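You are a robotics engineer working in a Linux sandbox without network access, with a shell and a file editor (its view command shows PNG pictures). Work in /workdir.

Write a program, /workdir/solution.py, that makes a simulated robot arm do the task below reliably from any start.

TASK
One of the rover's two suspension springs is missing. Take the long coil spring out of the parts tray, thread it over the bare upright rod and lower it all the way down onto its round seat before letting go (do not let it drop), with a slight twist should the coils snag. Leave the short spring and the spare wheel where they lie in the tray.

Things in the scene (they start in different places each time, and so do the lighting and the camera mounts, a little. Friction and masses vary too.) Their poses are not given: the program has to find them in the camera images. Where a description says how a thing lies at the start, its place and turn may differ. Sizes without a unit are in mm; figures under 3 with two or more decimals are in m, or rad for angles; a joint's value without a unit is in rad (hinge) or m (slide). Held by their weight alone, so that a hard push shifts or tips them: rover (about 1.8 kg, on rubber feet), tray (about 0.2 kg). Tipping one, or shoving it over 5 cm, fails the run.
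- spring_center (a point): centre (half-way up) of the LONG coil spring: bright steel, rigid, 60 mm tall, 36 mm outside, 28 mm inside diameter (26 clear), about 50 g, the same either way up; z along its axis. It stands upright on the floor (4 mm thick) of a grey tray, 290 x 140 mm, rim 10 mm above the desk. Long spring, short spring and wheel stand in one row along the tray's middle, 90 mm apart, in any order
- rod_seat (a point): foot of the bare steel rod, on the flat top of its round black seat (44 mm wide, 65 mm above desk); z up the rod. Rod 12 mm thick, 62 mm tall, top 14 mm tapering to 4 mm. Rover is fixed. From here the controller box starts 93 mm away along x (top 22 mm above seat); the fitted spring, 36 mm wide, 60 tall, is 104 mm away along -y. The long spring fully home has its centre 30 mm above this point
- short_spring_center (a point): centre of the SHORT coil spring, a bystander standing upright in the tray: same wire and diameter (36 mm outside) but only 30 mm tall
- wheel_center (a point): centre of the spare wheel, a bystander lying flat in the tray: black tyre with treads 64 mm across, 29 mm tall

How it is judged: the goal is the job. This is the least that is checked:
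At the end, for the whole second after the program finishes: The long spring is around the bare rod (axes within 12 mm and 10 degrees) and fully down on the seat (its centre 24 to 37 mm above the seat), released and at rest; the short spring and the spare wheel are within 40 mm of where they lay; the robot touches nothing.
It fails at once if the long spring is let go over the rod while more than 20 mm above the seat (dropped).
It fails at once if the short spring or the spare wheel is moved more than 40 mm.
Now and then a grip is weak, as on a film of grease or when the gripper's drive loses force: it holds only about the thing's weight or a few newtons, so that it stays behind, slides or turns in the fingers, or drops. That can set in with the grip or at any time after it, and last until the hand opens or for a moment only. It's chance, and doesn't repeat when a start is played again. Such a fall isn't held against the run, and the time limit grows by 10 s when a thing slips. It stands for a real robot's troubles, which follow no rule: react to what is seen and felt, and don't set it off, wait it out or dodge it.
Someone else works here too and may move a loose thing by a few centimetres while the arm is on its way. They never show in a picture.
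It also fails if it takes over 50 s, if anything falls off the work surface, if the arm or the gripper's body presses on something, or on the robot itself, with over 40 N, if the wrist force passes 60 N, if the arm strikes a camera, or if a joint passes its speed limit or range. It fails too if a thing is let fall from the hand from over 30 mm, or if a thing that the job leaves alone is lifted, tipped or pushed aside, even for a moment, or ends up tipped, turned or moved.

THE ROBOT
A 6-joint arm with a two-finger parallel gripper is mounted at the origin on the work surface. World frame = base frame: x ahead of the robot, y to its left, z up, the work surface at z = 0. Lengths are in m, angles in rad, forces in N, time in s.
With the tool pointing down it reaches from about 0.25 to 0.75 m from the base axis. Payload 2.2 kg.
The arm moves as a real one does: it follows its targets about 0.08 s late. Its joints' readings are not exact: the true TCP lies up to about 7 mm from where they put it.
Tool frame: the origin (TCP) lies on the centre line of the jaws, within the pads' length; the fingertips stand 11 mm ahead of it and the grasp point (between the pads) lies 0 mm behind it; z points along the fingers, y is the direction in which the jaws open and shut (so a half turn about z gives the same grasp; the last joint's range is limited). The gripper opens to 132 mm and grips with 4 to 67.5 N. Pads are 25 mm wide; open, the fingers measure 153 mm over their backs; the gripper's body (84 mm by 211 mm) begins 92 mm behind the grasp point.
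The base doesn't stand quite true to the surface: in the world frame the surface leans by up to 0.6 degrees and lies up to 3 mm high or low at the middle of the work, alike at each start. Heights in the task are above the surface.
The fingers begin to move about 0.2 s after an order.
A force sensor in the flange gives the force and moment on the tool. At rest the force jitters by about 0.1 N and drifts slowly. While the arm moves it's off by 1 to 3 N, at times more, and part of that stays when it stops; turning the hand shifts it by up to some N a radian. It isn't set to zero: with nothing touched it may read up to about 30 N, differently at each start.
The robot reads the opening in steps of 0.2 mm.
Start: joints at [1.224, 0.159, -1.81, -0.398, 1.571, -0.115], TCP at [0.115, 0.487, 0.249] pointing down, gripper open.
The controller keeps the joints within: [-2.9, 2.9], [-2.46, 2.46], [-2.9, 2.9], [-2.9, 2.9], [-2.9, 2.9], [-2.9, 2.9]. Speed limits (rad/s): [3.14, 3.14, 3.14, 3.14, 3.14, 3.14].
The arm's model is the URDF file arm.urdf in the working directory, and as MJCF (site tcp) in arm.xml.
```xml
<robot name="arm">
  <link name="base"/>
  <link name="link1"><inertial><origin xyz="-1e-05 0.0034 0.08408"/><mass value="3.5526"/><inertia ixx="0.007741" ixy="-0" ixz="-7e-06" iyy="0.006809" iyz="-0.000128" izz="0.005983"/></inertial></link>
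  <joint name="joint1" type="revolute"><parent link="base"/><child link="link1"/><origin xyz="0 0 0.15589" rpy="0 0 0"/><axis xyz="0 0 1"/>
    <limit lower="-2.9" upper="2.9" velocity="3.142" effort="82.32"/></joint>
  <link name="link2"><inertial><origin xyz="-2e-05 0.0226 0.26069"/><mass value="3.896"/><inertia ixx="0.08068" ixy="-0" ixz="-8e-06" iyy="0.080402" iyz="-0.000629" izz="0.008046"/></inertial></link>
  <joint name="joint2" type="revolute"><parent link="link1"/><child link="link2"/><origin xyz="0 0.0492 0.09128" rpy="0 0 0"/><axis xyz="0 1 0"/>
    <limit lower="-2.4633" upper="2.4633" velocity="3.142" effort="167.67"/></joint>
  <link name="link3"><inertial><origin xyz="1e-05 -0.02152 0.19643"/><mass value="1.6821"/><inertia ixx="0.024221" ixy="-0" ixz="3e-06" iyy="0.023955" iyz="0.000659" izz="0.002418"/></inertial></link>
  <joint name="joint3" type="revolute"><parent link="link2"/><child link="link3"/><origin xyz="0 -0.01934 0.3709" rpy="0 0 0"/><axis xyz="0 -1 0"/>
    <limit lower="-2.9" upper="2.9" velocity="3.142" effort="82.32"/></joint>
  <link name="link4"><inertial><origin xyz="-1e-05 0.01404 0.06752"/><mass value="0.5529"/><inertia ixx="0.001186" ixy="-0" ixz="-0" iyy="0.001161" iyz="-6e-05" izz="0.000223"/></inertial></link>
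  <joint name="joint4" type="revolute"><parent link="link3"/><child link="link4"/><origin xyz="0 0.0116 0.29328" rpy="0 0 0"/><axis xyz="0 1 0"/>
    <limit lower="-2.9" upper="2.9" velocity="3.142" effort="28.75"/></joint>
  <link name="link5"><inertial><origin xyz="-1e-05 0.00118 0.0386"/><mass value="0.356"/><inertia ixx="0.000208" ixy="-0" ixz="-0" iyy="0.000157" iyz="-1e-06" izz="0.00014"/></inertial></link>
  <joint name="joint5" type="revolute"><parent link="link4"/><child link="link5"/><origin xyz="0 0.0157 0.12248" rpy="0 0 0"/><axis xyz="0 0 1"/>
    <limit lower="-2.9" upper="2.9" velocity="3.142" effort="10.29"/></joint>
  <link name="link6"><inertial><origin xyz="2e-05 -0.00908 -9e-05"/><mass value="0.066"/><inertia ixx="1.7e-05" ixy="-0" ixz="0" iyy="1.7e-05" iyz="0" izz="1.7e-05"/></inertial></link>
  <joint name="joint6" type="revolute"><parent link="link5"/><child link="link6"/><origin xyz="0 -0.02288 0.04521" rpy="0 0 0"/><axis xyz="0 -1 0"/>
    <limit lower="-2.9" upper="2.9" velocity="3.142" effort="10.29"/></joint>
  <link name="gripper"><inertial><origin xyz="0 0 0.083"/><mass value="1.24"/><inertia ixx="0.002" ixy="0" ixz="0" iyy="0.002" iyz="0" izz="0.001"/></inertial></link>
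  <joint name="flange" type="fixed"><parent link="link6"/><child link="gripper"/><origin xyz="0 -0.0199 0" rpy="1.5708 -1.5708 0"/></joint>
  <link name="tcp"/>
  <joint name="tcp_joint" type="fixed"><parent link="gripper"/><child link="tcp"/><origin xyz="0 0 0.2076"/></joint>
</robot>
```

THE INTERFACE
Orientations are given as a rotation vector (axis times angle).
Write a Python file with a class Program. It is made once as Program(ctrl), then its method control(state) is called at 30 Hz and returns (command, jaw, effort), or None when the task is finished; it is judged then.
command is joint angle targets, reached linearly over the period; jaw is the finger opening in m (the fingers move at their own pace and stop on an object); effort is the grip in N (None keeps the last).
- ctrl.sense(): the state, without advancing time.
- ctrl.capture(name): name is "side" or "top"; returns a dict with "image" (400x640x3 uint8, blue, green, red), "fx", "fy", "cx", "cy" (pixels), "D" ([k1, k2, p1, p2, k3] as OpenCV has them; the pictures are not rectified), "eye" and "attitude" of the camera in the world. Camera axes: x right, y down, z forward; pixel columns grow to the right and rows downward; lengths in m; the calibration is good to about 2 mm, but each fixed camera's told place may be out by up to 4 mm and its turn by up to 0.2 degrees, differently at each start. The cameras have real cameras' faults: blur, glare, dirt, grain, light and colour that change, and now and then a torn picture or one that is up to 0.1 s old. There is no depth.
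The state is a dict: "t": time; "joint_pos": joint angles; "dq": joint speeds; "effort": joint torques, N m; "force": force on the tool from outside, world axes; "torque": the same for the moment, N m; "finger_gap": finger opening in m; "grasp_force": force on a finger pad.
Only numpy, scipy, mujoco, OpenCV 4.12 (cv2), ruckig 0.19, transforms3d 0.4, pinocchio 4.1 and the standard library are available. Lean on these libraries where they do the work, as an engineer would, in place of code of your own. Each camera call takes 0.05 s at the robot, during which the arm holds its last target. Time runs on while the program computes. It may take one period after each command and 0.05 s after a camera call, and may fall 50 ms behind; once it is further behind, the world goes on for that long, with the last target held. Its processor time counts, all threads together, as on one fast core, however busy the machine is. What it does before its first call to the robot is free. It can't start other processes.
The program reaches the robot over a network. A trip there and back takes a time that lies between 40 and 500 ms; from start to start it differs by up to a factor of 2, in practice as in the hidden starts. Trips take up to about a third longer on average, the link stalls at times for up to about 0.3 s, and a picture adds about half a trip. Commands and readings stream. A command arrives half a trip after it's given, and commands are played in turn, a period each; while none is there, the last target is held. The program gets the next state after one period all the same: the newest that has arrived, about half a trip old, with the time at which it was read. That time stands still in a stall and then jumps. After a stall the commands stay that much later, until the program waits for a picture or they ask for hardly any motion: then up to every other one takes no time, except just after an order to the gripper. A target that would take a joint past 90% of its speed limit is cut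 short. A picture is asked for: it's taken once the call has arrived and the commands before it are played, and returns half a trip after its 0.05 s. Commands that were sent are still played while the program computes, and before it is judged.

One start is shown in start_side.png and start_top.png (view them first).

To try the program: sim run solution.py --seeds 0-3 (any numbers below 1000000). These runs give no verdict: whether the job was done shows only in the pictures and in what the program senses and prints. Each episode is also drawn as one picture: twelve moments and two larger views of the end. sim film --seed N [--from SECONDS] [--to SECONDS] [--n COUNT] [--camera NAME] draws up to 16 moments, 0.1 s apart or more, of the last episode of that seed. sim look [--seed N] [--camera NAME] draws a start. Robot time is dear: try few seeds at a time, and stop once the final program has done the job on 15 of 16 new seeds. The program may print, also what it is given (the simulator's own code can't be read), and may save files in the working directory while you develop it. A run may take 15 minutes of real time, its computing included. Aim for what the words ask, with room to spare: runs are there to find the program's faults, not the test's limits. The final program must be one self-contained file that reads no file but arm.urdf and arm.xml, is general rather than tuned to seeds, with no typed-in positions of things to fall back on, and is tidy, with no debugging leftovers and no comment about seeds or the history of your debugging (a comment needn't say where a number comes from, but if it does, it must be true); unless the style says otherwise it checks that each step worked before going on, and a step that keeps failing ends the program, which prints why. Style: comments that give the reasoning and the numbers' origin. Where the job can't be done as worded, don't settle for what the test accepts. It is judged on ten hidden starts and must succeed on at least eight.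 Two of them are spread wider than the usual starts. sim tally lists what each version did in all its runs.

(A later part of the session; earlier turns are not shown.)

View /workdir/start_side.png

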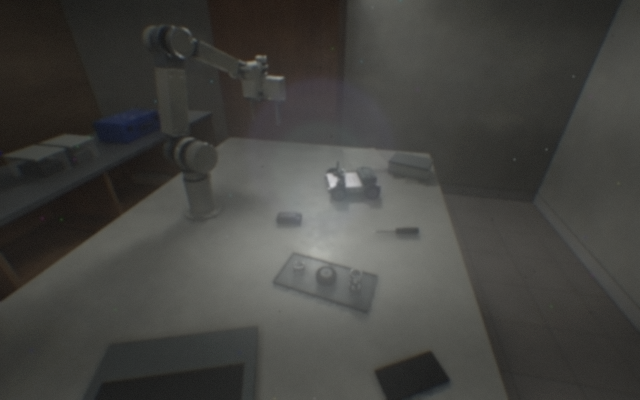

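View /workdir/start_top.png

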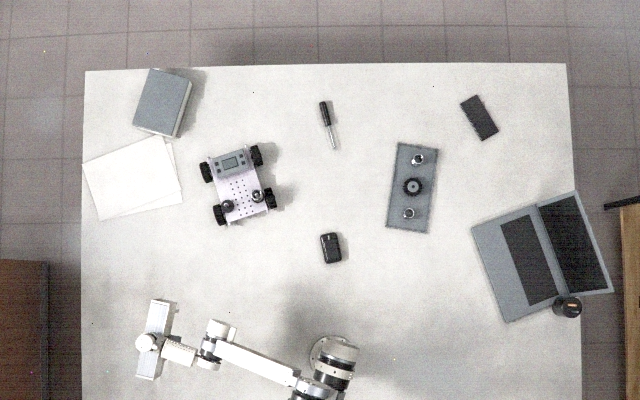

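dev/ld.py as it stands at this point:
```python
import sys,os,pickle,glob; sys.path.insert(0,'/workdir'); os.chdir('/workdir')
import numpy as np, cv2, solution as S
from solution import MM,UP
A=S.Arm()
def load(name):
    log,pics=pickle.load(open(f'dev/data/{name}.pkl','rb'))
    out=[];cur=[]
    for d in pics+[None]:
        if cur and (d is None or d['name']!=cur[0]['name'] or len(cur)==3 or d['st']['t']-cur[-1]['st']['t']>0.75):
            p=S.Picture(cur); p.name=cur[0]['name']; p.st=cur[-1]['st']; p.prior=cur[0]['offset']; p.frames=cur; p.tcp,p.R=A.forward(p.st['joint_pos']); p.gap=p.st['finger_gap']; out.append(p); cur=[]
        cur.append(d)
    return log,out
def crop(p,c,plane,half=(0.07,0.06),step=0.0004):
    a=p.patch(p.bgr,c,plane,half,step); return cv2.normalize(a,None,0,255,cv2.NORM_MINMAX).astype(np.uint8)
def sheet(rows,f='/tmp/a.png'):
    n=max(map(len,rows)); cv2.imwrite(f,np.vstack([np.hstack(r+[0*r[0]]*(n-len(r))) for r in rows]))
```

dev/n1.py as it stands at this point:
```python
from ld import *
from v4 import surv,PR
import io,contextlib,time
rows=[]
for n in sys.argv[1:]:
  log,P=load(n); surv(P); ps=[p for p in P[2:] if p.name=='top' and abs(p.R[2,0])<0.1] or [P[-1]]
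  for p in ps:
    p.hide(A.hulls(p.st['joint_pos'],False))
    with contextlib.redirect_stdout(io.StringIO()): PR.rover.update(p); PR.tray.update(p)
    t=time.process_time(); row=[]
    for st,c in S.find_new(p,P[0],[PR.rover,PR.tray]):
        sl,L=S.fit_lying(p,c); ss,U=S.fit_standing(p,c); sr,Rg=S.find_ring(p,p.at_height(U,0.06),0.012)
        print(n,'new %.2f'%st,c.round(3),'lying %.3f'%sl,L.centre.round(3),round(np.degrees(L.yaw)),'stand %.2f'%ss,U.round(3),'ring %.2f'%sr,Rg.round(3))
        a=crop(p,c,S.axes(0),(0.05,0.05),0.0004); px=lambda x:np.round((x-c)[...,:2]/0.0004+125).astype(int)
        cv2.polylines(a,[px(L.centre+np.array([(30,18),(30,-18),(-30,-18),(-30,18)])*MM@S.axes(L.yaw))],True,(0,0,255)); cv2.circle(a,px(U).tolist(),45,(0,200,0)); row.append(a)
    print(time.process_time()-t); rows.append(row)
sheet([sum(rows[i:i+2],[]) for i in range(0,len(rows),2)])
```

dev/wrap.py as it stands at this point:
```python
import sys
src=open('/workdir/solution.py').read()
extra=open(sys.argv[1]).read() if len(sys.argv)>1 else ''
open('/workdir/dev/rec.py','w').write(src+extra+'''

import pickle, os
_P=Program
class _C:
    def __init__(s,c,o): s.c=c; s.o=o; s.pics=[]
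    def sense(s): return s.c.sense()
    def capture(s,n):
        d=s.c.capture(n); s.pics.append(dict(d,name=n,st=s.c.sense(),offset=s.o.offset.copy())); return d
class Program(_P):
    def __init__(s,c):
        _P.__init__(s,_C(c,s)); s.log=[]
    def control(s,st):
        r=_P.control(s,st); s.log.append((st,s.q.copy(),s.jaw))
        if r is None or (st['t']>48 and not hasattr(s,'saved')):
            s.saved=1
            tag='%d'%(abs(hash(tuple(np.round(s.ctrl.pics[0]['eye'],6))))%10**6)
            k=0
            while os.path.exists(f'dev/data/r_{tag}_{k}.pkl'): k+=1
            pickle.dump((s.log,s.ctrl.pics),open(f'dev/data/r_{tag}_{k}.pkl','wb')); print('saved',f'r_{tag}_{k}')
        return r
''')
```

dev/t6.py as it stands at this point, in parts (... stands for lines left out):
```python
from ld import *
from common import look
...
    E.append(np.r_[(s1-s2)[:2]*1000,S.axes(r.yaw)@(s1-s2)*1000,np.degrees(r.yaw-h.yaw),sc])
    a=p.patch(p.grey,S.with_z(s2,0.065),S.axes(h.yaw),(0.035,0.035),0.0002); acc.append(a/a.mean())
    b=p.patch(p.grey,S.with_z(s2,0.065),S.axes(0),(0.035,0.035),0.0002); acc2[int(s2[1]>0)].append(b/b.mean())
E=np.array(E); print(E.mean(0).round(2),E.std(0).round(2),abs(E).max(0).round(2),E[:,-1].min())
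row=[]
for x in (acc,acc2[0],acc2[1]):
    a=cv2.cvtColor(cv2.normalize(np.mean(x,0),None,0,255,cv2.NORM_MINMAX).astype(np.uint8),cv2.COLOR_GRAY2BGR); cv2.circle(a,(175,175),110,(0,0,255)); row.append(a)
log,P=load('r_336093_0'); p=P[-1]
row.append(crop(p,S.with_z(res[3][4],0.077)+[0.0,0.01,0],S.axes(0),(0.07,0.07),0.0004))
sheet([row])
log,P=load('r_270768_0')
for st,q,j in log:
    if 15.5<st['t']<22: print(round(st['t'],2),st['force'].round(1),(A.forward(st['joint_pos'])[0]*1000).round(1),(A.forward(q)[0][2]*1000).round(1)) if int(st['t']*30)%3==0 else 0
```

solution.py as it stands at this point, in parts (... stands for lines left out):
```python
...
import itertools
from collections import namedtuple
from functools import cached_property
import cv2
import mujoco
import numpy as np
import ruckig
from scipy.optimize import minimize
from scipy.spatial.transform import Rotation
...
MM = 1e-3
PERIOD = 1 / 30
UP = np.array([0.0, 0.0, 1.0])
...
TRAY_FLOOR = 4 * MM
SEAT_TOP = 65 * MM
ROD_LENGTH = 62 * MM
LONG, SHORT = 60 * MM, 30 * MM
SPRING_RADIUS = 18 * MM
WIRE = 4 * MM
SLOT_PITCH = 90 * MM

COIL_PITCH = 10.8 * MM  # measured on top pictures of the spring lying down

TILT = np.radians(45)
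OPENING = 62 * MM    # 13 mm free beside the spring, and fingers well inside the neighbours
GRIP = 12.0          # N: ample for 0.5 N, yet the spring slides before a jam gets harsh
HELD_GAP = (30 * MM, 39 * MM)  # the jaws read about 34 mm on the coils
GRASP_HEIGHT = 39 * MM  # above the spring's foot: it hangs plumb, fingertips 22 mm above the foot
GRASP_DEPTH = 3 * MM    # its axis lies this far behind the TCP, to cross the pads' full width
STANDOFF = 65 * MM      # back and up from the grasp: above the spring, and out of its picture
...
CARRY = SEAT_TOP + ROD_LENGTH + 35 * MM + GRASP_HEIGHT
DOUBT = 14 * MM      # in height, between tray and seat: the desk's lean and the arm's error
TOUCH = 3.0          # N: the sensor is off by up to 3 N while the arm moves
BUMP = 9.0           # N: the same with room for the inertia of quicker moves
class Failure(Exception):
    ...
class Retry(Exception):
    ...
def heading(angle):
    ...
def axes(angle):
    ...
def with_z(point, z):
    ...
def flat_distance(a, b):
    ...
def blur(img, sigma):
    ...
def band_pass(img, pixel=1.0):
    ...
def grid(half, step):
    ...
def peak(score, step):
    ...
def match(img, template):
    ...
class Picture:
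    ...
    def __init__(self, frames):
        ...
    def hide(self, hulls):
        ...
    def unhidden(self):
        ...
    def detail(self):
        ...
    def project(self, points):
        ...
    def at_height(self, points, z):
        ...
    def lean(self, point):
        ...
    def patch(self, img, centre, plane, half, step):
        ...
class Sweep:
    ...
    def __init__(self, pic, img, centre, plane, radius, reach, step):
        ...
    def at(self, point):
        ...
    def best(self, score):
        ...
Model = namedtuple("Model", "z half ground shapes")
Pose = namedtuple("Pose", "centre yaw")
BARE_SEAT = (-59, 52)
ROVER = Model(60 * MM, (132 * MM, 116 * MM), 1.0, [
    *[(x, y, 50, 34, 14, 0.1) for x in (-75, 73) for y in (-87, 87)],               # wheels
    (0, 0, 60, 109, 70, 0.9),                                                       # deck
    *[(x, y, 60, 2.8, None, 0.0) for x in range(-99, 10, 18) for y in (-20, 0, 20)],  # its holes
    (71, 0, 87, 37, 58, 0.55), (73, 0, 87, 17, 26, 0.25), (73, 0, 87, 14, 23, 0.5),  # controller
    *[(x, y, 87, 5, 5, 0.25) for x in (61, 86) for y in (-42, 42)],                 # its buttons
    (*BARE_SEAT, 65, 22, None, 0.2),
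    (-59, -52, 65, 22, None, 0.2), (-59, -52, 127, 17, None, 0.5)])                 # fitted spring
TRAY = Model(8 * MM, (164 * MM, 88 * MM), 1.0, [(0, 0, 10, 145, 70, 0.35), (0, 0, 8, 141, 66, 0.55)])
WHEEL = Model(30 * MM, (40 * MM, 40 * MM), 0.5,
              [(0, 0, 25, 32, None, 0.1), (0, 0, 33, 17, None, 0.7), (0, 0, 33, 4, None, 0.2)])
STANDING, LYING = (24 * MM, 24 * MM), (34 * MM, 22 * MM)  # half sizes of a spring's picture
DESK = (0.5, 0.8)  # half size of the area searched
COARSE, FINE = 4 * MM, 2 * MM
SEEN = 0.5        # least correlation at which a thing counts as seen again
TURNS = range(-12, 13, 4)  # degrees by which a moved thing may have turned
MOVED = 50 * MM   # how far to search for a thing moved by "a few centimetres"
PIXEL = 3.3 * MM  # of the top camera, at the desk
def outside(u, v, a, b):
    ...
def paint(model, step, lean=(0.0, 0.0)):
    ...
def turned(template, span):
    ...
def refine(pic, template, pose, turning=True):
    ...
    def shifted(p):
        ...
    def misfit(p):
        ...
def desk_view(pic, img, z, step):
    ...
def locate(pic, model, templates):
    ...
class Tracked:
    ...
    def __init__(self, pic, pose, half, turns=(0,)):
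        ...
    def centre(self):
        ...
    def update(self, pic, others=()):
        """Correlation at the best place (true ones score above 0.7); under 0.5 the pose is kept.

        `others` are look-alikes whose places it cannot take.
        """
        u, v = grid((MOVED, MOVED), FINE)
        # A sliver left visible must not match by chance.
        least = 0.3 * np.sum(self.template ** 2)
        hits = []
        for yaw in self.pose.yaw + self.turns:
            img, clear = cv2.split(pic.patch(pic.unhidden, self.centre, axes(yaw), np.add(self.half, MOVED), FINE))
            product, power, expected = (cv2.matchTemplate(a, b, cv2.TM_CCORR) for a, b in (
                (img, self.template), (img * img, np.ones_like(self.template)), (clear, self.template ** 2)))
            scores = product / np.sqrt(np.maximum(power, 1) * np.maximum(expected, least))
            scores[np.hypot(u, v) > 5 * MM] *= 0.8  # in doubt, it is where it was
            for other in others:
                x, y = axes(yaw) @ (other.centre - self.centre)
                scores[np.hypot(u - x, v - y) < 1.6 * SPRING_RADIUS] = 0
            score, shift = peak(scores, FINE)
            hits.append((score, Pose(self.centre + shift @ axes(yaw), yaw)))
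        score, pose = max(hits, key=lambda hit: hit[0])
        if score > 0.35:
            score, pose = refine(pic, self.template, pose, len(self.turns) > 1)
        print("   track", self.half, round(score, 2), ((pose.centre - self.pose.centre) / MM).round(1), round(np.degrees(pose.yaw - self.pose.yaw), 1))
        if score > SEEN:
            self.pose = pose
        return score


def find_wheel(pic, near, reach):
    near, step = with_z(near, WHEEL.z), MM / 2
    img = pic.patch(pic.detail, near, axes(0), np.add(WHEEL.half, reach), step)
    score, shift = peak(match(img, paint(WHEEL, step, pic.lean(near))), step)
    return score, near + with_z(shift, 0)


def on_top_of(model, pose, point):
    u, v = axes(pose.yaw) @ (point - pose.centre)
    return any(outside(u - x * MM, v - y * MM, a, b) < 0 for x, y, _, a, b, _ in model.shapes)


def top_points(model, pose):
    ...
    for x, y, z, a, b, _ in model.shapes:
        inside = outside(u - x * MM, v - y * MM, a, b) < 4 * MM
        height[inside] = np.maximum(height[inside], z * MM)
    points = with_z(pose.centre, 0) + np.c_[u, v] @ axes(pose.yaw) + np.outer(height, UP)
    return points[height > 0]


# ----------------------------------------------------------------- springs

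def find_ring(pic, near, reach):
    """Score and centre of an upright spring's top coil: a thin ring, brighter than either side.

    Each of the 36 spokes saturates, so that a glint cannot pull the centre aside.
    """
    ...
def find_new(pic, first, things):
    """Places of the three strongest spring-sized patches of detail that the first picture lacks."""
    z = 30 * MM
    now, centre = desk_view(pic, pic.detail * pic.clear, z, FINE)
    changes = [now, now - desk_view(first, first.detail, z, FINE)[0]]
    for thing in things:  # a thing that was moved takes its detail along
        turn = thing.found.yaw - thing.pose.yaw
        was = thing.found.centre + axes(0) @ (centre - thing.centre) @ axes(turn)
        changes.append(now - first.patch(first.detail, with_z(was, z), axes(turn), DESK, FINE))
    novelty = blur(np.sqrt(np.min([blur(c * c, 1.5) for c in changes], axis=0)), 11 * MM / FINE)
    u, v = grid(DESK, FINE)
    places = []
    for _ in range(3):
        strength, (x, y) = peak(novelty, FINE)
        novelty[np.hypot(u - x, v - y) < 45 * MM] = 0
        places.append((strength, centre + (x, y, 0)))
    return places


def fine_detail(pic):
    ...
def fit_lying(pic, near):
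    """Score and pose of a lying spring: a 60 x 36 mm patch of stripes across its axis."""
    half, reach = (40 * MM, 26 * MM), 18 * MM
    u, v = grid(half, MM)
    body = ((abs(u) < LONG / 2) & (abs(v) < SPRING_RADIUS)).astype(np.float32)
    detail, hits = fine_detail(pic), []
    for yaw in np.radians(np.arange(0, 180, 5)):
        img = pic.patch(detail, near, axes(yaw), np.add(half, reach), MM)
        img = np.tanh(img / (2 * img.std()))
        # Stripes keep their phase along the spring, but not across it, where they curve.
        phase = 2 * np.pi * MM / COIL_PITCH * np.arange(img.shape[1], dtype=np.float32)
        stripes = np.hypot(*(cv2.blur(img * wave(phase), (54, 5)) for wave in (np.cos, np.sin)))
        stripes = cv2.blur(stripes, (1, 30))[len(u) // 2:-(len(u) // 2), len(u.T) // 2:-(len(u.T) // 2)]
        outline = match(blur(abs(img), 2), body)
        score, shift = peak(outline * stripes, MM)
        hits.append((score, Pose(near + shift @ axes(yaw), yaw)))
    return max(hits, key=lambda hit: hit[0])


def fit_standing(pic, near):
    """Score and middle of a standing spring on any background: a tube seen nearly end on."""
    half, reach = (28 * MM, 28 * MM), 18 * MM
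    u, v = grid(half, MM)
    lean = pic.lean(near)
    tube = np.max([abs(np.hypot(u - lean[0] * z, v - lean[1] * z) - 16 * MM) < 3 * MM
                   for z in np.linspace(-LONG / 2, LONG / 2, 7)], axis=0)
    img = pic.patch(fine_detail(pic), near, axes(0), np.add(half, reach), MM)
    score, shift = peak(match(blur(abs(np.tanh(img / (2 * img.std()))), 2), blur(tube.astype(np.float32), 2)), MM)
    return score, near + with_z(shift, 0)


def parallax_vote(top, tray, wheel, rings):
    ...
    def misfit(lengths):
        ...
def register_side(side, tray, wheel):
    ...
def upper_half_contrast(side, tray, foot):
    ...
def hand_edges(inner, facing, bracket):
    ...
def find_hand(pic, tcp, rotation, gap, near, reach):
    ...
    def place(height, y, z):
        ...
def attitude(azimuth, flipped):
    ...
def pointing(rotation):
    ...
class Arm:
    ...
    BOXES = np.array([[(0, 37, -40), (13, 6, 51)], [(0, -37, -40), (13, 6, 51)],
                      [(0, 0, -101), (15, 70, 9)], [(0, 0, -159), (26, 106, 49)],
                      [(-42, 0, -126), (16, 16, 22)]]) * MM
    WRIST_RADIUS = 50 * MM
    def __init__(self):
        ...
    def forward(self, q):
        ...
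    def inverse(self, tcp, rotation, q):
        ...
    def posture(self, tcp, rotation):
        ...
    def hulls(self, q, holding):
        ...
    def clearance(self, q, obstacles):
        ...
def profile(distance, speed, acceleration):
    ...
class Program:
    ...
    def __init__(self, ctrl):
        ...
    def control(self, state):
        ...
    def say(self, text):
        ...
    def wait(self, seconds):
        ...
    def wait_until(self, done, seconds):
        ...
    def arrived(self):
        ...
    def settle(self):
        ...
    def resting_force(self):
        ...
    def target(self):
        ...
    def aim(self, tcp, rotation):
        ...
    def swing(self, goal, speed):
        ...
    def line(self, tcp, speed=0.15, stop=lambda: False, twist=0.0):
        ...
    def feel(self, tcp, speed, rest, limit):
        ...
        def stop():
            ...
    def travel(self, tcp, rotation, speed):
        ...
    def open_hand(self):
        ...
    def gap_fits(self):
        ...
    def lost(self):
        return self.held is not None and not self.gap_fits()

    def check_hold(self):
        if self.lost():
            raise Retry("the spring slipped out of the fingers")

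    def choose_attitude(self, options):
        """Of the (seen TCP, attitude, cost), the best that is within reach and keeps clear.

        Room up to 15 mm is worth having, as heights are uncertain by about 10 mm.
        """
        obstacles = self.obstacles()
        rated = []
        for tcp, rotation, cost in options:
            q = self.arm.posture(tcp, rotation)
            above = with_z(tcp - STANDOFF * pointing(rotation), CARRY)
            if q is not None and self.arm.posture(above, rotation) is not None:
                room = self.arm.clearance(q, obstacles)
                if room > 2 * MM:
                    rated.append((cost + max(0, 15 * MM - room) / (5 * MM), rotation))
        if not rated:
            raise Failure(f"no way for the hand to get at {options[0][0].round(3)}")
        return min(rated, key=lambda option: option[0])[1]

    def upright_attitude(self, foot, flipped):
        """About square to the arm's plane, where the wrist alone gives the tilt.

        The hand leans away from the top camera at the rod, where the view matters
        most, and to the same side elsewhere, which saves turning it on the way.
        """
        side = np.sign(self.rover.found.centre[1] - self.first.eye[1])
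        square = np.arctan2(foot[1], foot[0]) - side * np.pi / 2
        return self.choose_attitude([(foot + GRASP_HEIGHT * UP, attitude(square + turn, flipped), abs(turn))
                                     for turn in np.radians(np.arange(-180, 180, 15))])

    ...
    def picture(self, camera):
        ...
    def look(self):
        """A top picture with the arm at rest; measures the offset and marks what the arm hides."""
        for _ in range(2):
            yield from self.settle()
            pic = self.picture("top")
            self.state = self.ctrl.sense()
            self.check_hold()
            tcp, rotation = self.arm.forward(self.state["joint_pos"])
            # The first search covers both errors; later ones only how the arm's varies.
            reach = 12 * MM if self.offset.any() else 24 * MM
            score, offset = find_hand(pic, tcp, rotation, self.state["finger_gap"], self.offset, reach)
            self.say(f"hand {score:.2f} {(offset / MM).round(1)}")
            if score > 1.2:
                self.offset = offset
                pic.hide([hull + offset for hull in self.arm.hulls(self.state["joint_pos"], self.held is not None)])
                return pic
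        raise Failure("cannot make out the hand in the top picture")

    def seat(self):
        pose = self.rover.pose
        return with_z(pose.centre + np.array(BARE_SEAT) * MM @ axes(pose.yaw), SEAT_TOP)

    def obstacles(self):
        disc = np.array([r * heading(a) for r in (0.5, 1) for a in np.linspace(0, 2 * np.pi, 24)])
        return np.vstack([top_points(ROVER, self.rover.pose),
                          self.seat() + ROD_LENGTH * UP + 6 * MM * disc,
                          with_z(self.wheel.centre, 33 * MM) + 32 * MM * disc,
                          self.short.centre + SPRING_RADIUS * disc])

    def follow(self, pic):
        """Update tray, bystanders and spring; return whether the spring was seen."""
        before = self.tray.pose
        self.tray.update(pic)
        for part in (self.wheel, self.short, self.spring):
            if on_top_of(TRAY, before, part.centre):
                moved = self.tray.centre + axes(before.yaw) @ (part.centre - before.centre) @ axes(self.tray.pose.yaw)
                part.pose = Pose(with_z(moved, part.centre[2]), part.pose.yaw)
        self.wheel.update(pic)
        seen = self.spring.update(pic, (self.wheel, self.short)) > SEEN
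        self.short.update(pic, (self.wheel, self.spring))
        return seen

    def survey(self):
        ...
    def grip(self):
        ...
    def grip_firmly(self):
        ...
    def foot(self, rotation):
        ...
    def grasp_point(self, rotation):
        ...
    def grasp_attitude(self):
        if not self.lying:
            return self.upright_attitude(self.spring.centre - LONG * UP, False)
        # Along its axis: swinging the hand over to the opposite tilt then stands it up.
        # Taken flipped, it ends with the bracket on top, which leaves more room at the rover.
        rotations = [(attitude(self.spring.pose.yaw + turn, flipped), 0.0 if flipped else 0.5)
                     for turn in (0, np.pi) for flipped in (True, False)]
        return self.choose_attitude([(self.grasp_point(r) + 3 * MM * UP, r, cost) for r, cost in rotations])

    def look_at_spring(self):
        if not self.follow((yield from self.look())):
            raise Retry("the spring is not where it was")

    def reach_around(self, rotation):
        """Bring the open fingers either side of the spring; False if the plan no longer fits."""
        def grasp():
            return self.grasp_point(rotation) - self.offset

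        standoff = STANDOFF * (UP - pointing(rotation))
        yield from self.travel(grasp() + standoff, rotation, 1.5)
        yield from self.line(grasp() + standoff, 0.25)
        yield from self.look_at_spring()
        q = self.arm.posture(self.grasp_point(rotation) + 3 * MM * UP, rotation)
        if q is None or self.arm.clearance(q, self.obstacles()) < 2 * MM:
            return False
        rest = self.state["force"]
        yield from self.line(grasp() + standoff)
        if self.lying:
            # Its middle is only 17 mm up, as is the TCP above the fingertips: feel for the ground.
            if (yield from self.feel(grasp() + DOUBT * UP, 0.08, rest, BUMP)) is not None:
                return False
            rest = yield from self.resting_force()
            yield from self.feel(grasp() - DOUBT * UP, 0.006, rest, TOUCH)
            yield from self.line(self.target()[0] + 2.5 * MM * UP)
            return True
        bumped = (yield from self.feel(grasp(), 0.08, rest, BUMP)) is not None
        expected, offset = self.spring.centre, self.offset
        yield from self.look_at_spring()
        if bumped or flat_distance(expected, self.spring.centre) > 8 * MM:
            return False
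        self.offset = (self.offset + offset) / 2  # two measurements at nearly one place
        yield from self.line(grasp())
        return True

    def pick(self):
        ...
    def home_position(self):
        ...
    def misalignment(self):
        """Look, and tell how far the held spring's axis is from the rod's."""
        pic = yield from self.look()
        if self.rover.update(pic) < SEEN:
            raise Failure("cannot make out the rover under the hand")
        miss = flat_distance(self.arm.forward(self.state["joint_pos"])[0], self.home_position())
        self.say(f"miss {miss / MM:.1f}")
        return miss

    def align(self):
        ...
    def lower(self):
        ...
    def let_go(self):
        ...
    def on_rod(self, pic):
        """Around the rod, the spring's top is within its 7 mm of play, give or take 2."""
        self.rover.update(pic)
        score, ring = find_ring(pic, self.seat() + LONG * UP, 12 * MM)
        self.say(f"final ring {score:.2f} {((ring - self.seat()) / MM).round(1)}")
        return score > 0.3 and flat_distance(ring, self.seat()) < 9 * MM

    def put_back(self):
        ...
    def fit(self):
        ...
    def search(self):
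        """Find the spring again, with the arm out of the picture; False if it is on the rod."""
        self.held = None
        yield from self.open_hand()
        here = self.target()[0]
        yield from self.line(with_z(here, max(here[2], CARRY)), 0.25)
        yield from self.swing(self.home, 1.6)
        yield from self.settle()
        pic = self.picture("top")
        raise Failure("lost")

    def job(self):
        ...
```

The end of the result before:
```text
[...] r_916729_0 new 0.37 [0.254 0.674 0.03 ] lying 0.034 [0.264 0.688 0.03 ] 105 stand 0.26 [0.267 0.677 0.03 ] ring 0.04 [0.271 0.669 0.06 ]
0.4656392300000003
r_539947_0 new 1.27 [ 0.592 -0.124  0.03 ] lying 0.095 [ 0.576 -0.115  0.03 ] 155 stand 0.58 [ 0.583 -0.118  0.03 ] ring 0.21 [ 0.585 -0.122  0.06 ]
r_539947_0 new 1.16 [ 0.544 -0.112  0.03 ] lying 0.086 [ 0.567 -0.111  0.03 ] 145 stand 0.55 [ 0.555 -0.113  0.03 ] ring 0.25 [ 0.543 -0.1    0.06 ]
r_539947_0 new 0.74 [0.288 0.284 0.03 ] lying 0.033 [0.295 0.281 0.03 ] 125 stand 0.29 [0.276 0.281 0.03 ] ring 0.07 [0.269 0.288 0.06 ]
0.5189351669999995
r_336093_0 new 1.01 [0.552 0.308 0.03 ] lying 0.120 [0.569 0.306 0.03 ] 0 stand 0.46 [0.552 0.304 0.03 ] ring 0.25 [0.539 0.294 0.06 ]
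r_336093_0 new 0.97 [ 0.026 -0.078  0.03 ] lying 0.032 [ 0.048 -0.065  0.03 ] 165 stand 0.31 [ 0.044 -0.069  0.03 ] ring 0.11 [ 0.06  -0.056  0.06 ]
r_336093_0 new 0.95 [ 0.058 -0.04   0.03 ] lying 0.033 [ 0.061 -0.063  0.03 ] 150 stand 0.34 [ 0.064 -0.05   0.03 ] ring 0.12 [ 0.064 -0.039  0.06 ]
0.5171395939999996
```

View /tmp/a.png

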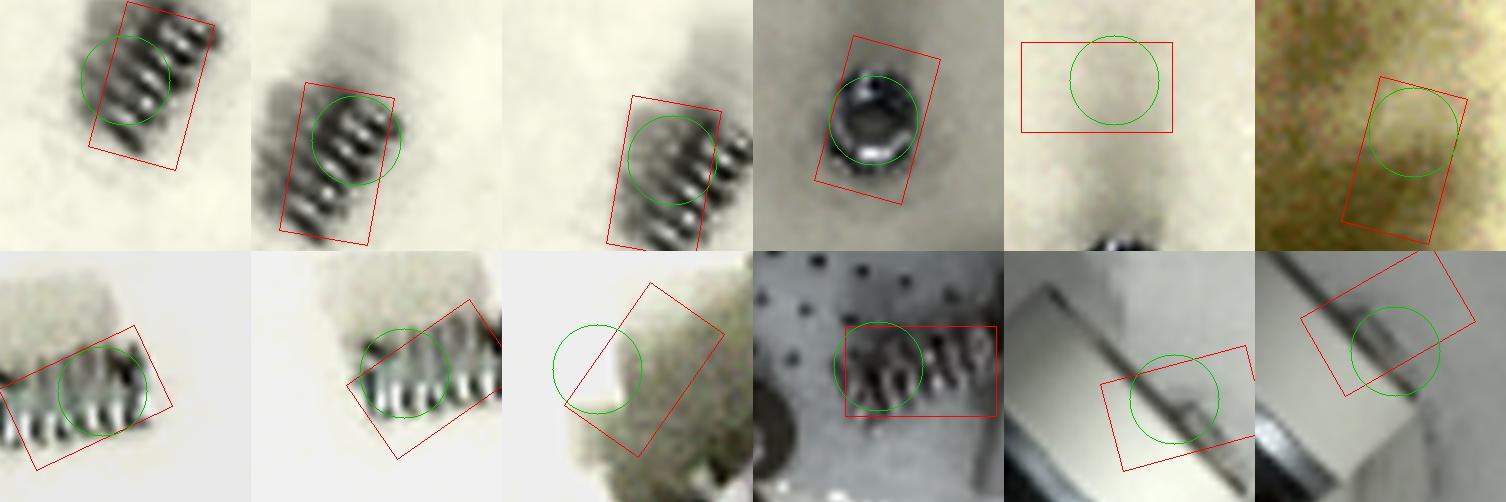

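```bash
cd /workdir; cat > dev/n2.py <<'E'
from ld import *
T={'r_134981_0':((0.544,0.024,0.017),123),'r_539947_0':((0.574,-0.112,0.017),169),'r_336093_0':((0.573,0.305,0.077),160)}
row=[];r2=[]
for n,(c,a) in T.items():
    log,P=load(n); p=P[-1]; c=np.array(c); ax=S.axes(np.radians(a))
    im=p.patch(S.fine_detail(p),c,ax,(0.04,0.026),MM); F=abs(np.fft.fftshift(np.fft.fft2(np.tanh(im/2/im.std()),(1024,1024))))
    F[:,:512+60]=0; j,i=np.unravel_index(F.argmax(),F.shape); print(n,1024/(i-512),np.degrees(np.arctan2(j-512,i-512)),F.max()/im.size)
    row.append(crop(p,c,ax,(0.05,0.04),0.0002)); r2.append(cv2.cvtColor(cv2.normalize(p.patch(S.fine_detail(p),c,ax,(0.05,0.04),0.0002),None,0,255,cv2.NORM_MINMAX).astype(np.uint8),cv2.COLOR_GRAY2BGR))
sheet([row,r2])
E
python dev/n2.py
```

View /tmp/a.png

```text
r_134981_0 9.752380952380953 5.440332031005506 0.100653455
r_539947_0 9.225225225225225 13.671307132195833 0.0739009
r_336093_0 10.03921568627451 -1.123302714075429 0.08337813
```

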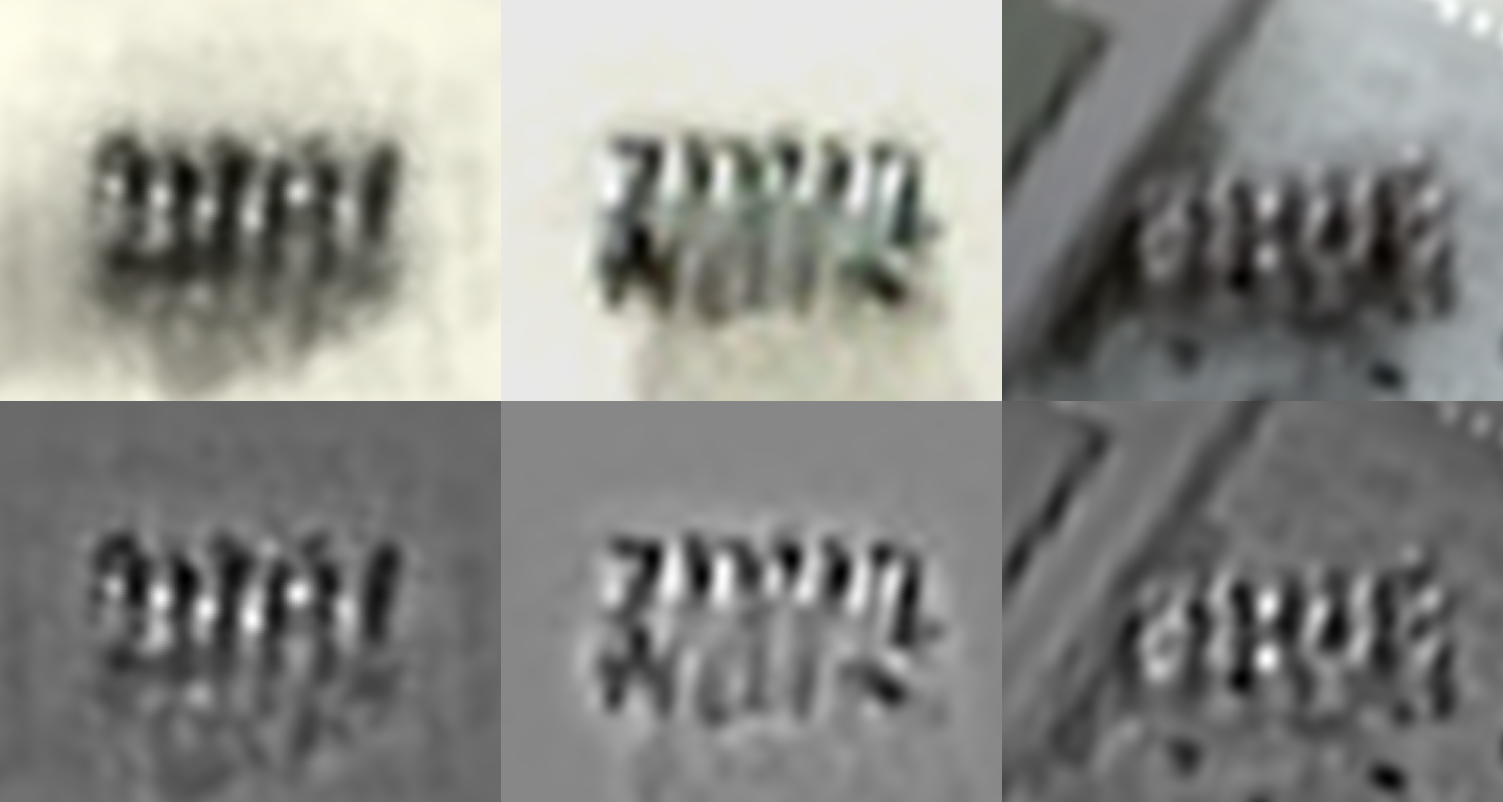

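```bash
cd /workdir; sed -i 's/COIL_PITCH = 10.8/COIL_PITCH = 9.4/; s/axis=0)), 11 \* MM \/ FINE)/axis=0)), 16 * MM \/ FINE)/; s/(54, 5)) for wave/(54, 11)) for wave/; s/cv2.blur(stripes, (1, 30))/cv2.blur(stripes, (1, 25))/' solution.py; python dev/n1.py r_134981_0 r_916729_0 r_539947_0 r_336093_0
```

View /tmp/a.png

```text
r_134981_0 new 1.00 [0.536 0.03  0.03 ] lying 0.266 [0.541 0.023 0.03 ] 125 stand 0.40 [0.55  0.012 0.03 ] ring 0.36 [0.538 0.019 0.06 ]
r_134981_0 new 0.70 [ 0.546 -0.014  0.03 ] lying 0.133 [0.546 0.011 0.03 ] 135 stand 0.31 [0.553 0.004 0.03 ] ring 0.21 [0.558 0.009 0.06 ]
r_134981_0 new 0.54 [ 0.502 -0.368  0.03 ] lying 0.060 [ 0.513 -0.359  0.03 ] 95 stand 0.40 [ 0.505 -0.357  0.03 ] ring 0.08 [ 0.508 -0.35   0.06 ]
0.6605361299999997
r_916729_0 new 1.04 [ 0.408 -0.284  0.03 ] lying 0.056 [ 0.406 -0.279  0.03 ] 120 stand 0.83 [ 0.408 -0.286  0.03 ] ring 0.28 [ 0.407 -0.285  0.06 ]
r_916729_0 new 0.41 [ 0.418 -0.328  0.03 ] lying 0.017 [ 0.414 -0.303  0.03 ] 55 stand 0.27 [ 0.414 -0.31   0.03 ] ring 0.15 [ 0.419 -0.292  0.06 ]
r_916729_0 new 0.36 [ 0.408 -0.372  0.03 ] lying 0.033 [ 0.404 -0.378  0.03 ] 145 stand 0.45 [ 0.406 -0.377  0.03 ] ring 0.03 [ 0.403 -0.378  0.06 ]
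0.6111790130000001
r_539947_0 new 0.98 [ 0.588 -0.12   0.03 ] lying 0.114 [ 0.573 -0.113  0.03 ] 170 stand 0.58 [ 0.583 -0.118  0.03 ] ring 0.21 [ 0.585 -0.122  0.06 ]
r_539947_0 new 0.90 [ 0.544 -0.11   0.03 ] lying 0.077 [ 0.563 -0.11   0.03 ] 160 stand 0.55 [ 0.555 -0.113  0.03 ] ring 0.25 [ 0.543 -0.1    0.06 ]
r_539947_0 new 0.67 [ 0.424 -0.8    0.03 ] lying 0.024 [ 0.442 -0.801  0.03 ] 35 stand 0.27 [ 0.423 -0.786  0.03 ] ring 0.26 [ 0.411 -0.773  0.06 ]
0.46296608099999936
r_336093_0 new 0.81 [0.556 0.306 0.03 ] lying 0.143 [0.568 0.308 0.03 ] 160 stand 0.46 [0.552 0.304 0.03 ] ring 0.25 [0.539 0.294 0.06 ]
r_336093_0 new 0.74 [ 0.024 -0.078  0.03 ] lying 0.018 [ 0.03  -0.088  0.03 ] 130 stand 0.30 [ 0.042 -0.071  0.03 ] ring 0.11 [ 0.056 -0.06   0.06 ]
r_336093_0 new 0.74 [ 0.056 -0.038  0.03 ] lying 0.025 [ 0.058 -0.061  0.03 ] 140 stand 0.34 [ 0.064 -0.05   0.03 ] ring 0.12 [ 0.064 -0.039  0.06 ]
0.4467550970000005
```

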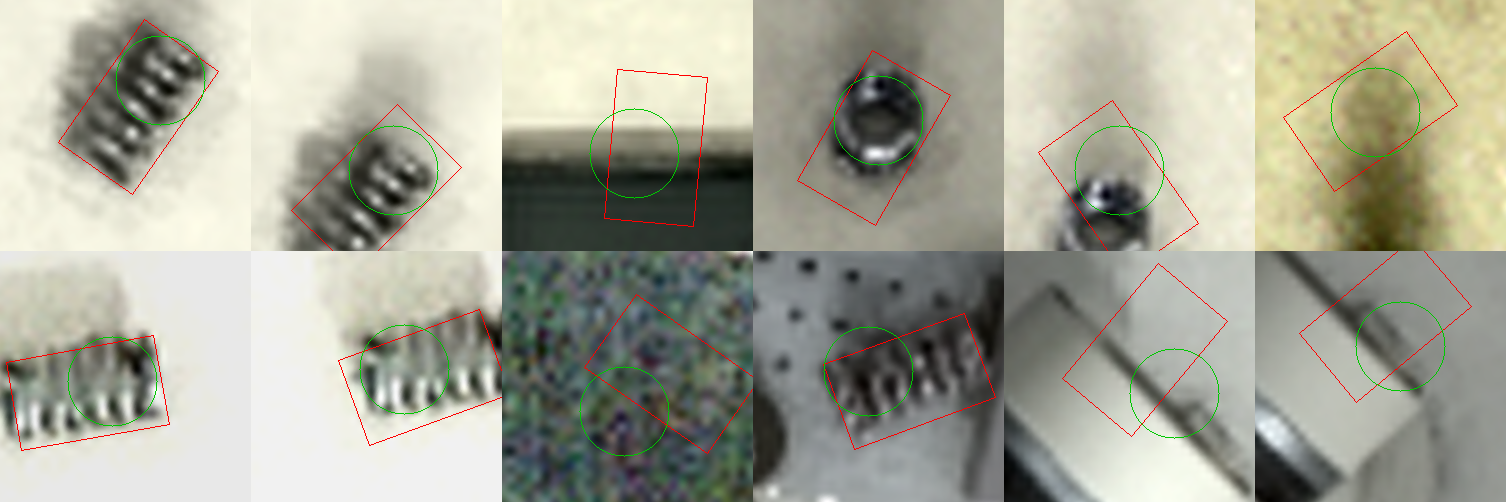

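```bash
cd /workdir; python - <<'E'
s=open('solution.py').read()
def cut(a,b,new):
    global s
    i=s.index(a); j=s.index(b,i) if b else len(s); s=s[:i]+new+s[j:]
def rep(a,b,n=1):
    global s
    assert s.count(a)==n,(s.count(a),a); s=s.replace(a,b)
cut("def on_top_of(","# ----------------------------------------------------------------- springs",'''def height_of(model, pose, points):
    """Height of the model's upper surface at these places; zero beside it."""
    u, v = axes(pose.yaw) @ (points - pose.centre).T
    return np.max([z * MM * (outside(u - x * MM, v - y * MM, a, b) < 3 * MM)
                   for x, y, z, a, b, _ in model.shapes], axis=0)


def top_points(model, pose):
    """Points on the model's upper surface, as obstacles for the hand."""
    u, v = grid(model.half, 6 * MM)
    points = pose.centre + np.c_[u.ravel(), v.ravel()] @ axes(pose.yaw)
    points[:, 2] = height_of(model, pose, points)
    return points[points[:, 2] > 0]


''')
rep("if on_top_of(TRAY, before, part.centre):","if height_of(TRAY, before, part.centre):")
rep("        novelty[np.hypot(u - x, v - y) < 45 * MM] = 0\n        places.append((strength, centre + (x, y, 0)))","        novelty[np.hypot(u - x, v - y) < LONG] = 0\n        places.append(centre + (x, y, 0))")
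rep("strength, (x, y) = peak","_, (x, y) = peak")
rep("(40 * MM, 26 * MM), 18 * MM","(40 * MM, 26 * MM), 24 * MM")
rep("(28 * MM, 28 * MM), 18 * MM","(28 * MM, 28 * MM), 24 * MM")
rep("    def choose_attitude(self, options):","    def choose_attitude(self, options, ground):")
rep("        obstacles = self.obstacles()\n        rated","        obstacles = self.obstacles(ground)\n        rated")
rep("for turn in np.radians(np.arange(-180, 180, 15))])","for turn in np.radians(np.arange(-180, 180, 15))], foot[2])")
cut("    def obstacles(self","    def follow(",'''    def obstacles(self, ground):
        """Points on what the hand must miss, above the height of the ground it works on."""
        disc = np.array([r * heading(a) for r in (0.5, 1) for a in np.linspace(0, 2 * np.pi, 24)])
        points = np.vstack([top_points(ROVER, self.rover.pose),
                            self.seat() + ROD_LENGTH * UP + 6 * MM * disc,
                            with_z(self.wheel.centre, 33 * MM) + 32 * MM * disc,
                            self.short.centre + SPRING_RADIUS * disc])
        return points[points[:, 2] > ground + 2 * MM]

    def ground(self, point):
        """Height of what a spring at this place rests on."""
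        in_tray = height_of(TRAY, self.tray.pose, point) > 0
        return max(height_of(ROVER, self.rover.pose, point), in_tray * TRAY_FLOOR)

''')
rep("self.choose_attitude([(self.grasp_point(r) + 3 * MM * UP, r, cost) for r, cost in rotations])","self.choose_attitude([(self.grasp_point(r), r, cost) for r, cost in rotations],\n                                    self.ground(self.spring.centre))")
rep("""        q = self.arm.posture(self.grasp_point(rotation) + 3 * MM * UP, rotation)
        if q is None or self.arm.clearance(q, self.obstacles()) < 2 * MM:""","""        q = self.arm.posture(self.grasp_point(rotation), rotation)
        if q is None or self.arm.clearance(q, self.obstacles(self.ground(self.spring.centre))) < 2 * MM:""")
rep('''        pic = self.picture("top")
        raise Failure("lost")
''','''        for _ in range(3):  # it may still be rolling
            pic = self.picture("top")
            pic.hide(self.arm.hulls(self.q, False))
            self.rover.update(pic)
            if self.on_rod(pic):
                return False
            before = self.spring.centre
            if self.follow(pic) > 0.8 or self.recognise(pic, before):
                self.say(f"found it {'lying' if self.lying else 'standing'} at {self.spring.centre.round(3)}")
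                return True
        raise Failure("cannot find the spring again")

    def recognise(self, pic, before):
        """Look for the spring where it was picked and wherever something new is seen."""
        fitted = self.seat() - 104 * MM * axes(self.rover.pose.yaw)[1]
        hits = []
        for place in [before, *find_new(pic, self.first, (self.rover, self.tray, self.wheel, self.short))]:
            # Each score is divided by a bound between what springs and what other things gave in trials.
            stripes, pose = fit_lying(pic, place)
            tube, middle = fit_standing(pic, place)
            bright, ring = find_ring(pic, pic.at_height(middle, self.ground(middle) + LONG), 8 * MM)
            if bright < 0.55:
                ring = pic.at_height(middle, self.ground(middle) + LONG / 2) + LONG / 2 * UP
            centre = pic.at_height(pose.centre, self.ground(pose.centre) + SPRING_RADIUS)
            self.say(f"{place.round(3)} stripes {stripes:.3f} {centre.round(3)} {np.degrees(pose.yaw):.0f} tube {tube:.2f} ring {bright:.2f} {ring.round(3)}")
            hits.append((stripes / 0.085, True, Pose(centre, pose.yaw)))
            if all(flat_distance(ring, p) > 30 * MM for p in (fitted, self.seat(), self.short.centre, self.wheel.centre)):
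                hits.append((max(tube / 0.62, bright / 0.55), False, Pose(ring, 0.0)))
        evidence, lying, pose = max(hits, key=lambda hit: hit[0])
        if evidence > 1:
            self.lying, self.spring = lying, Tracked(pic, pose, LYING if lying else STANDING)
        return evidence > 1
''')
rep("seen = self.spring.update(pic, (self.wheel, self.short)) > SEEN","score = self.spring.update(pic, (self.wheel, self.short))")
rep("        return seen\n","        return score\n")
rep("return whether the spring was seen.","return how well the spring matched.")
rep("if not self.follow((yield from self.look())):","if self.follow((yield from self.look())) < SEEN:")
rep("            self.rover.update(pic)\n            if self.on_rod","            if self.on_rod")
open('solution.py','w').write(s)
E
sed -i 's/self.obstacles()/self.obstacles(0)/' dev/lay.py dev/t5.py; python dev/wrap.py dev/lay.py; timeout 1500 sim run dev/rec.py --seeds 6-9 | grep -v "track (0.04\|track (0.164"
```

```text
seed 6: stopped at 50.00 s: out of time (50.0 s, 2.05 s of it while the program computed)
  peaks (forces smoothed over 0.04 s; joint_speed as a share of its limit): {'wrist_N': 22.8, 'joint_speed': 0.51}
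  printed:
      0.0 s  rover 0.74 tray 0.74 wheel 0.88
      0.0 s  votes [-9.6 -6.2]
      5.1 s  hand 2.36 [-0.8  0.3  0. ]
       track (0.024, 0.024) 1.0 [-0.1  0.2  0. ] 0.0
       track (0.024, 0.024) 0.88 [-0.4  0.6  0. ] 0.0
      7.9 s  hand 2.58 [-2.1 -0.1  0. ]
       track (0.024, 0.024) 0.98 [0.2 0.  0. ] 0.0
       track (0.024, 0.024) 0.89 [ 0.2 -0.4  0. ] 0.0
      8.8 s  gap 0.034776 12.018035851651803
    LAY False [0.604 0.069 0.017] 34.0 centre [0.612 0.074 0.02 ]
     18.7 s  laid down (test)
       track (0.132, 0.116) 0.99 [0. 0. 0.] 0.0
     21.9 s  final ring 0.20 [10.6 -0.1 60. ]
       track (0.024, 0.024) 0.31 [-36.  50.   0.] 0.0
       track (0.024, 0.024) 0.98 [0.2 0.  0. ] 0.0
     21.9 s  [0.556 0.253 0.064] stripes 0.004 [0.549 0.262 0.022] 110 tube 0.19 ring 0.08 [0.544 0.262 0.064]
     21.9 s  [0.622 0.082 0.03 ] stripes 0.147 [0.615 0.079 0.018] 35 tube 0.58 ring 0.22 [0.624 0.083 0.06 ]
     21.9 s  [ 0.322 -0.666  0.03 ] stripes 0.022 [ 0.337 -0.668  0.018] 100 tube 0.30 ring 0.22 [ 0.337 -0.666  0.06 ]
     21.9 s  [ 0.414 -0.8    0.03 ] stripes 0.044 [ 0.418 -0.784  0.018] 175 tube 0.38 ring 0.37 [ 0.426 -0.776  0.06 ]
     21.9 s  found it lying at [0.615 0.079 0.018]
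     27.0 s  hand 2.91 [-1.  -1.3  0. ]
       track (0.034, 0.022) 0.91 [ 0.2 -0.3  0. ] 0.0
       track (0.024, 0.024) 0.89 [-0.3  0.4  0. ] 0.0
     33.3 s  gap 0.034965 11.993990789188125
     38.6 s  hand 2.47 [ 2.4 -2.6  0. ]
       track (0.132, 0.116) 0.93 [ 0.1 -0.2  0. ] -0.0
     38.6 s  miss 3.5
     40.8 s  hand 2.51 [ 2.1 -2.4  0. ]
       track (0.132, 0.116) 0.94 [-0.1  0.   0. ] 0.0
     40.8 s  miss 0.4
     47.1 s  stopped -5.3 [-1.12537378 -0.37675408  5.49755065]
     48.8 s  hand 2.30 [ 2.6 -2.9  0. ]
       track (0.132, 0.116) 0.94 [-0.   0.1  0. ] -0.1
     48.8 s  miss 2.3
    saved r_803687_0
seed 7: stopped at 50.00 s: out of time (50.0 s, 1.78 s of it while the program computed)
  peaks (forces smoothed over 0.04 s; joint_speed as a share of its limit): {'wrist_N': 17.02, 'joint_speed': 0.5}
  printed:
      0.0 s  rover 0.69 tray 0.75 wheel 0.89
      0.0 s  votes [31.6  3.4]
      6.0 s  hand 2.23 [ 4.5  3.6 -0. ]
       track (0.024, 0.024) 0.91 [0. 0. 0.] 0.0
       track (0.024, 0.024) 1.0 [ 0.1 -0.2  0. ] 0.0
      9.3 s  hand 2.02 [ 5.8  3.6 -0. ]
       track (0.024, 0.024) 0.54 [ 0.4 -2.9  0. ] 0.0
       track (0.024, 0.024) 1.0 [-0.2  0.1  0. ] 0.0
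     10.4 s  gap 0.034776 12.000056657998357
    LAY False [ 0.636 -0.141  0.017] 92.0 centre [ 0.636 -0.132  0.02 ]
     19.9 s  laid down (test)
       track (0.132, 0.116) 1.0 [0. 0. 0.] 0.0
     23.6 s  final ring 0.27 [10.4 12.4 60. ]
       track (0.024, 0.024) 0.26 [-24. -16.   0.] 0.0
       track (0.024, 0.024) 1.0 [-0.   0.1  0. ] 0.0
     23.6 s  [ 0.498 -0.29   0.064] stripes -0.000 [ 0.492 -0.281  0.022] 25 tube -0.08 ring 0.01 [ 0.487 -0.294  0.064]
     23.6 s  [ 0.634 -0.144  0.03 ] stripes 0.251 [ 0.636 -0.135  0.018] 90 tube 0.48 ring 0.31 [ 0.627 -0.123  0.06 ]
     23.6 s  [ 0.502 -0.368  0.03 ] stripes 0.062 [ 0.517 -0.364  0.018] 90 tube 0.40 ring 0.07 [ 0.499 -0.356  0.064]
     23.6 s  [ 0.612 -0.088  0.03 ] stripes 0.087 [ 0.633 -0.117  0.018] 80 tube 0.34 ring 0.16 [ 0.629 -0.112  0.06 ]
     23.6 s  found it lying at [ 0.636 -0.135  0.018]
     29.8 s  hand 2.52 [ 3.8  2.2 -0. ]
       track (0.034, 0.022) 1.0 [0. 0. 0.] 0.0
       track (0.024, 0.024) 1.02 [-0.2 -0.   0. ] 0.0
     36.3 s  gap 0.035154000000000005 12.826026854495467
     41.7 s  hand 2.51 [-3.3  2.5 -0. ]
       track (0.132, 0.116) 0.95 [-0.  -0.1  0. ] 0.0
     41.7 s  miss 7.2
     44.4 s  hand 2.56 [-3.1  3.2 -0. ]
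       track (0.132, 0.116) 0.94 [-0. -0.  0.] -0.0
     44.4 s  miss 0.5
    saved r_134981_1
     49.9 s  stopped 1.3 [-0.70787768 -0.83872717  3.35186653]
seed 8: ran (47.42 s, 2.76 s of it while the program computed)
  peaks (forces smoothed over 0.04 s; joint_speed as a share of its limit): {'wrist_N': 13.52, 'joint_speed': 0.51}; upsets: ['rover was moved 16 mm at 14.4 s']
  printed:
      0.0 s  rover 0.66 tray 0.76 wheel 0.88
      0.0 s  votes [3.6 0.2]
      5.4 s  hand 2.63 [ 1.9  2.3 -0. ]
       track (0.024, 0.024) 0.99 [0. 0. 0.] 0.0
       track (0.024, 0.024) 0.92 [0.4 0.1 0. ] 0.0
      8.4 s  hand 2.69 [ 1.3  1.9 -0. ]
       track (0.024, 0.024) 0.96 [0. 0. 0.] 0.0
       track (0.024, 0.024) 0.89 [0. 0. 0.] 0.0
      9.3 s  gap 0.034587 11.999787639069837
    LAY True [ 0.473 -0.295  0.039] 42.0 centre [ 0.471 -0.297  0.   ]
     18.1 s  laid down (test)
       track (0.132, 0.116) 0.92 [ 9.1 13.   0. ] 0.0
     21.6 s  final ring 0.23 [-8.4 12.4 60. ]
       track (0.024, 0.024) 0.31 [-4.  8.  0.] 0.0
       track (0.024, 0.024) 1.0 [-0.5 -0.1  0. ] 0.0
     21.6 s  [0.463 0.201 0.064] stripes 0.011 [0.45  0.2   0.022] 105 tube 0.34 ring 0.07 [0.447 0.206 0.064]
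     21.6 s  [ 0.472 -0.302  0.03 ] stripes 0.058 [ 0.473 -0.303  0.018] 140 tube 0.78 ring 0.29 [ 0.472 -0.298  0.06 ]
     21.6 s  [ 0.582 -0.002  0.03 ] stripes 0.032 [ 0.58  -0.021  0.105] 135 tube 0.57 ring 0.20 [0.568 0.019 0.11 ]
     21.6 s  [ 0.468 -0.132  0.03 ] stripes 0.027 [ 0.449 -0.131  0.068] 145 tube 0.56 ring 0.17 [ 0.448 -0.123  0.11 ]
     21.6 s  found it standing at [ 0.472 -0.298  0.06 ]
     27.2 s  hand 2.44 [ 3.3  0.3 -0. ]
       track (0.024, 0.024) 1.0 [0. 0. 0.] 0.0
       track (0.024, 0.024) 1.0 [0. 0. 0.] 0.0
     30.0 s  hand 2.44 [ 2.7  1.1 -0. ]
       track (0.024, 0.024) 0.88 [-0.3  0.2  0. ] 0.0
       track (0.024, 0.024) 1.0 [0. 0. 0.] 0.0
     30.9 s  gap 0.034587 11.999851461150683
     34.3 s  hand 2.45 [ 2.7  0.9 -0. ]
       track (0.132, 0.116) 0.9 [-0.2  0.1  0. ] -0.0
     34.3 s  miss 0.2
     36.3 s  hand 2.41 [ 2.3  1.1 -0. ]
       track (0.132, 0.116) 0.9 [0. 0. 0.] 0.0
     36.3 s  miss 0.6
     41.8 s  stopped 0.3 [-0.28787083  0.22423795  3.79484785]
     43.4 s  hand 2.36 [2.5 1.2 0. ]
       track (0.132, 0.116) 0.91 [0. 0. 0.] 0.0
     43.4 s  miss 2.2
     45.8 s  hand 2.31 [2.8 0.8 0. ]
       track (0.132, 0.116) 0.89 [0.  0.1 0. ] -0.0
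     45.8 s  final ring 0.72 [ 0.1 -1.6 60. ]
     45.8 s  the long spring is on its seat
    saved r_916729_1
seed 9: stopped at 60.00 s: out of time (60.0 s, 3.1 s of it while the program computed)
  peaks (forces smoothed over 0.04 s; joint_speed as a share of its limit): {'wrist_N': 21.55, 'joint_speed': 0.51}; upsets: ['rover was moved 22 mm at 22.8 s']
  printed:
      0.0 s  rover 0.63 tray 0.65 wheel 0.87
      0.0 s  votes [29.8  1.9]
      6.2 s  hand 2.40 [ 7.7  7.7 -0. ]
       track (0.024, 0.024) 0.85 [ 0.4 -0.2  0. ] 0.0
       track (0.024, 0.024) 0.98 [-0.2 -0.2  0. ] 0.0
      9.5 s  hand 2.21 [ 6.8  6.7 -0. ]
       track (0.024, 0.024) 0.84 [ 0.8 -0.9  0. ] 0.0
       track (0.024, 0.024) 0.91 [-0.2 -0.4  0. ] 0.0
     10.6 s  gap 0.03402 11.981835544065689
    LAY False [ 0.564 -0.108  0.017] -11.0 centre [ 0.573 -0.11   0.021]
     20.4 s  laid down (test)
       track (0.132, 0.116) 0.92 [-19.2 -10.8   0. ] -0.0
     23.8 s  final ring 0.22 [-8.6 -8.6 60. ]
       track (0.024, 0.024) 0.33 [2. 8. 0.] 0.0
       track (0.024, 0.024) 0.99 [0.4 0.5 0. ] 0.0
     23.8 s  [ 0.636 -0.324  0.064] stripes 0.003 [ 0.629 -0.3    0.022] 160 tube 0.24 ring 0.05 [ 0.623 -0.307  0.064]
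     23.8 s  [ 0.584 -0.122  0.03 ] stripes 0.113 [ 0.572 -0.117  0.018] 170 tube 0.58 ring 0.25 [ 0.579 -0.118  0.06 ]
     23.8 s  [ 0.422 -0.786  0.03 ] stripes 0.035 [ 0.418 -0.805  0.018] 80 tube 0.40 ring 0.33 [ 0.419 -0.81   0.06 ]
     23.8 s  [ 0.362 -0.8    0.03 ] stripes 0.043 [ 0.346 -0.809  0.018] 150 tube 0.27 ring 0.37 [ 0.367 -0.824  0.06 ]
     23.8 s  found it lying at [ 0.572 -0.117  0.018]
     30.2 s  hand 2.38 [ 6.3  5.2 -0. ]
       track (0.034, 0.022) 0.99 [0. 0. 0.] 0.0
       track (0.024, 0.024) 0.99 [-0.2  0.3  0. ] 0.0
     36.7 s  gap 0.034965 11.99885026398988
     42.2 s  hand 2.25 [ 3.3  6.7 -0. ]
       track (0.132, 0.116) 0.93 [-2.1  0.5  0. ] -0.7
     42.2 s  miss 0.8
     44.5 s  hand 2.28 [ 2.9  6.8 -0. ]
       track (0.132, 0.116) 0.93 [-0. -0.  0.] -0.0
     44.5 s  miss 0.2
     47.4 s  stopped 36.9 [ 0.38117906 -2.41543325  2.30615003]
     48.6 s  hand 2.31 [ 3.3  5.9 -0. ]
       track (0.132, 0.116) 0.93 [0. 0. 0.] 0.0
     48.6 s  miss 1.3
     48.6 s  the coils snag; easing off with a twist
    saved r_539947_1
     50.9 s  stopped 32.9 [-1.40429359  0.69763599  3.21440306]
     52.2 s  hand 2.34 [ 3.2  6.1 -0. ]
       track (0.132, 0.116) 0.92 [ 0. -0.  0.] 0.0
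     52.2 s  miss 3.2
     52.2 s  the coils snag; easing off with a twist
     54.9 s  stopped 32.3 [ 0.69303003 -3.6182949   4.31702858]
     56.2 s  hand 2.08 [ 3.4  7.  -0. ]
       track (0.132, 0.116) 0.92 [ 0.  -0.1  0. ] 0.0
     56.2 s  miss 2.6
     59.4 s  hand 2.20 [ 3.  6. -0.]
       track (0.132, 0.116) 0.93 [0. 0. 0.] 0.0
     59.4 s  final ring 0.31 [-7.4 -8.6 60. ]
     59.4 s  the spring is not to be seen on the rod
seed 6 drawn, picture: /workdir/pics/film_23_6.png
seed 7 drawn, picture: /workdir/pics/film_23_7.png
seed 8 drawn, picture: /workdir/pics/film_23_8.png
seed 9 drawn, picture: /workdir/pics/film_23_9.png
4 run
```

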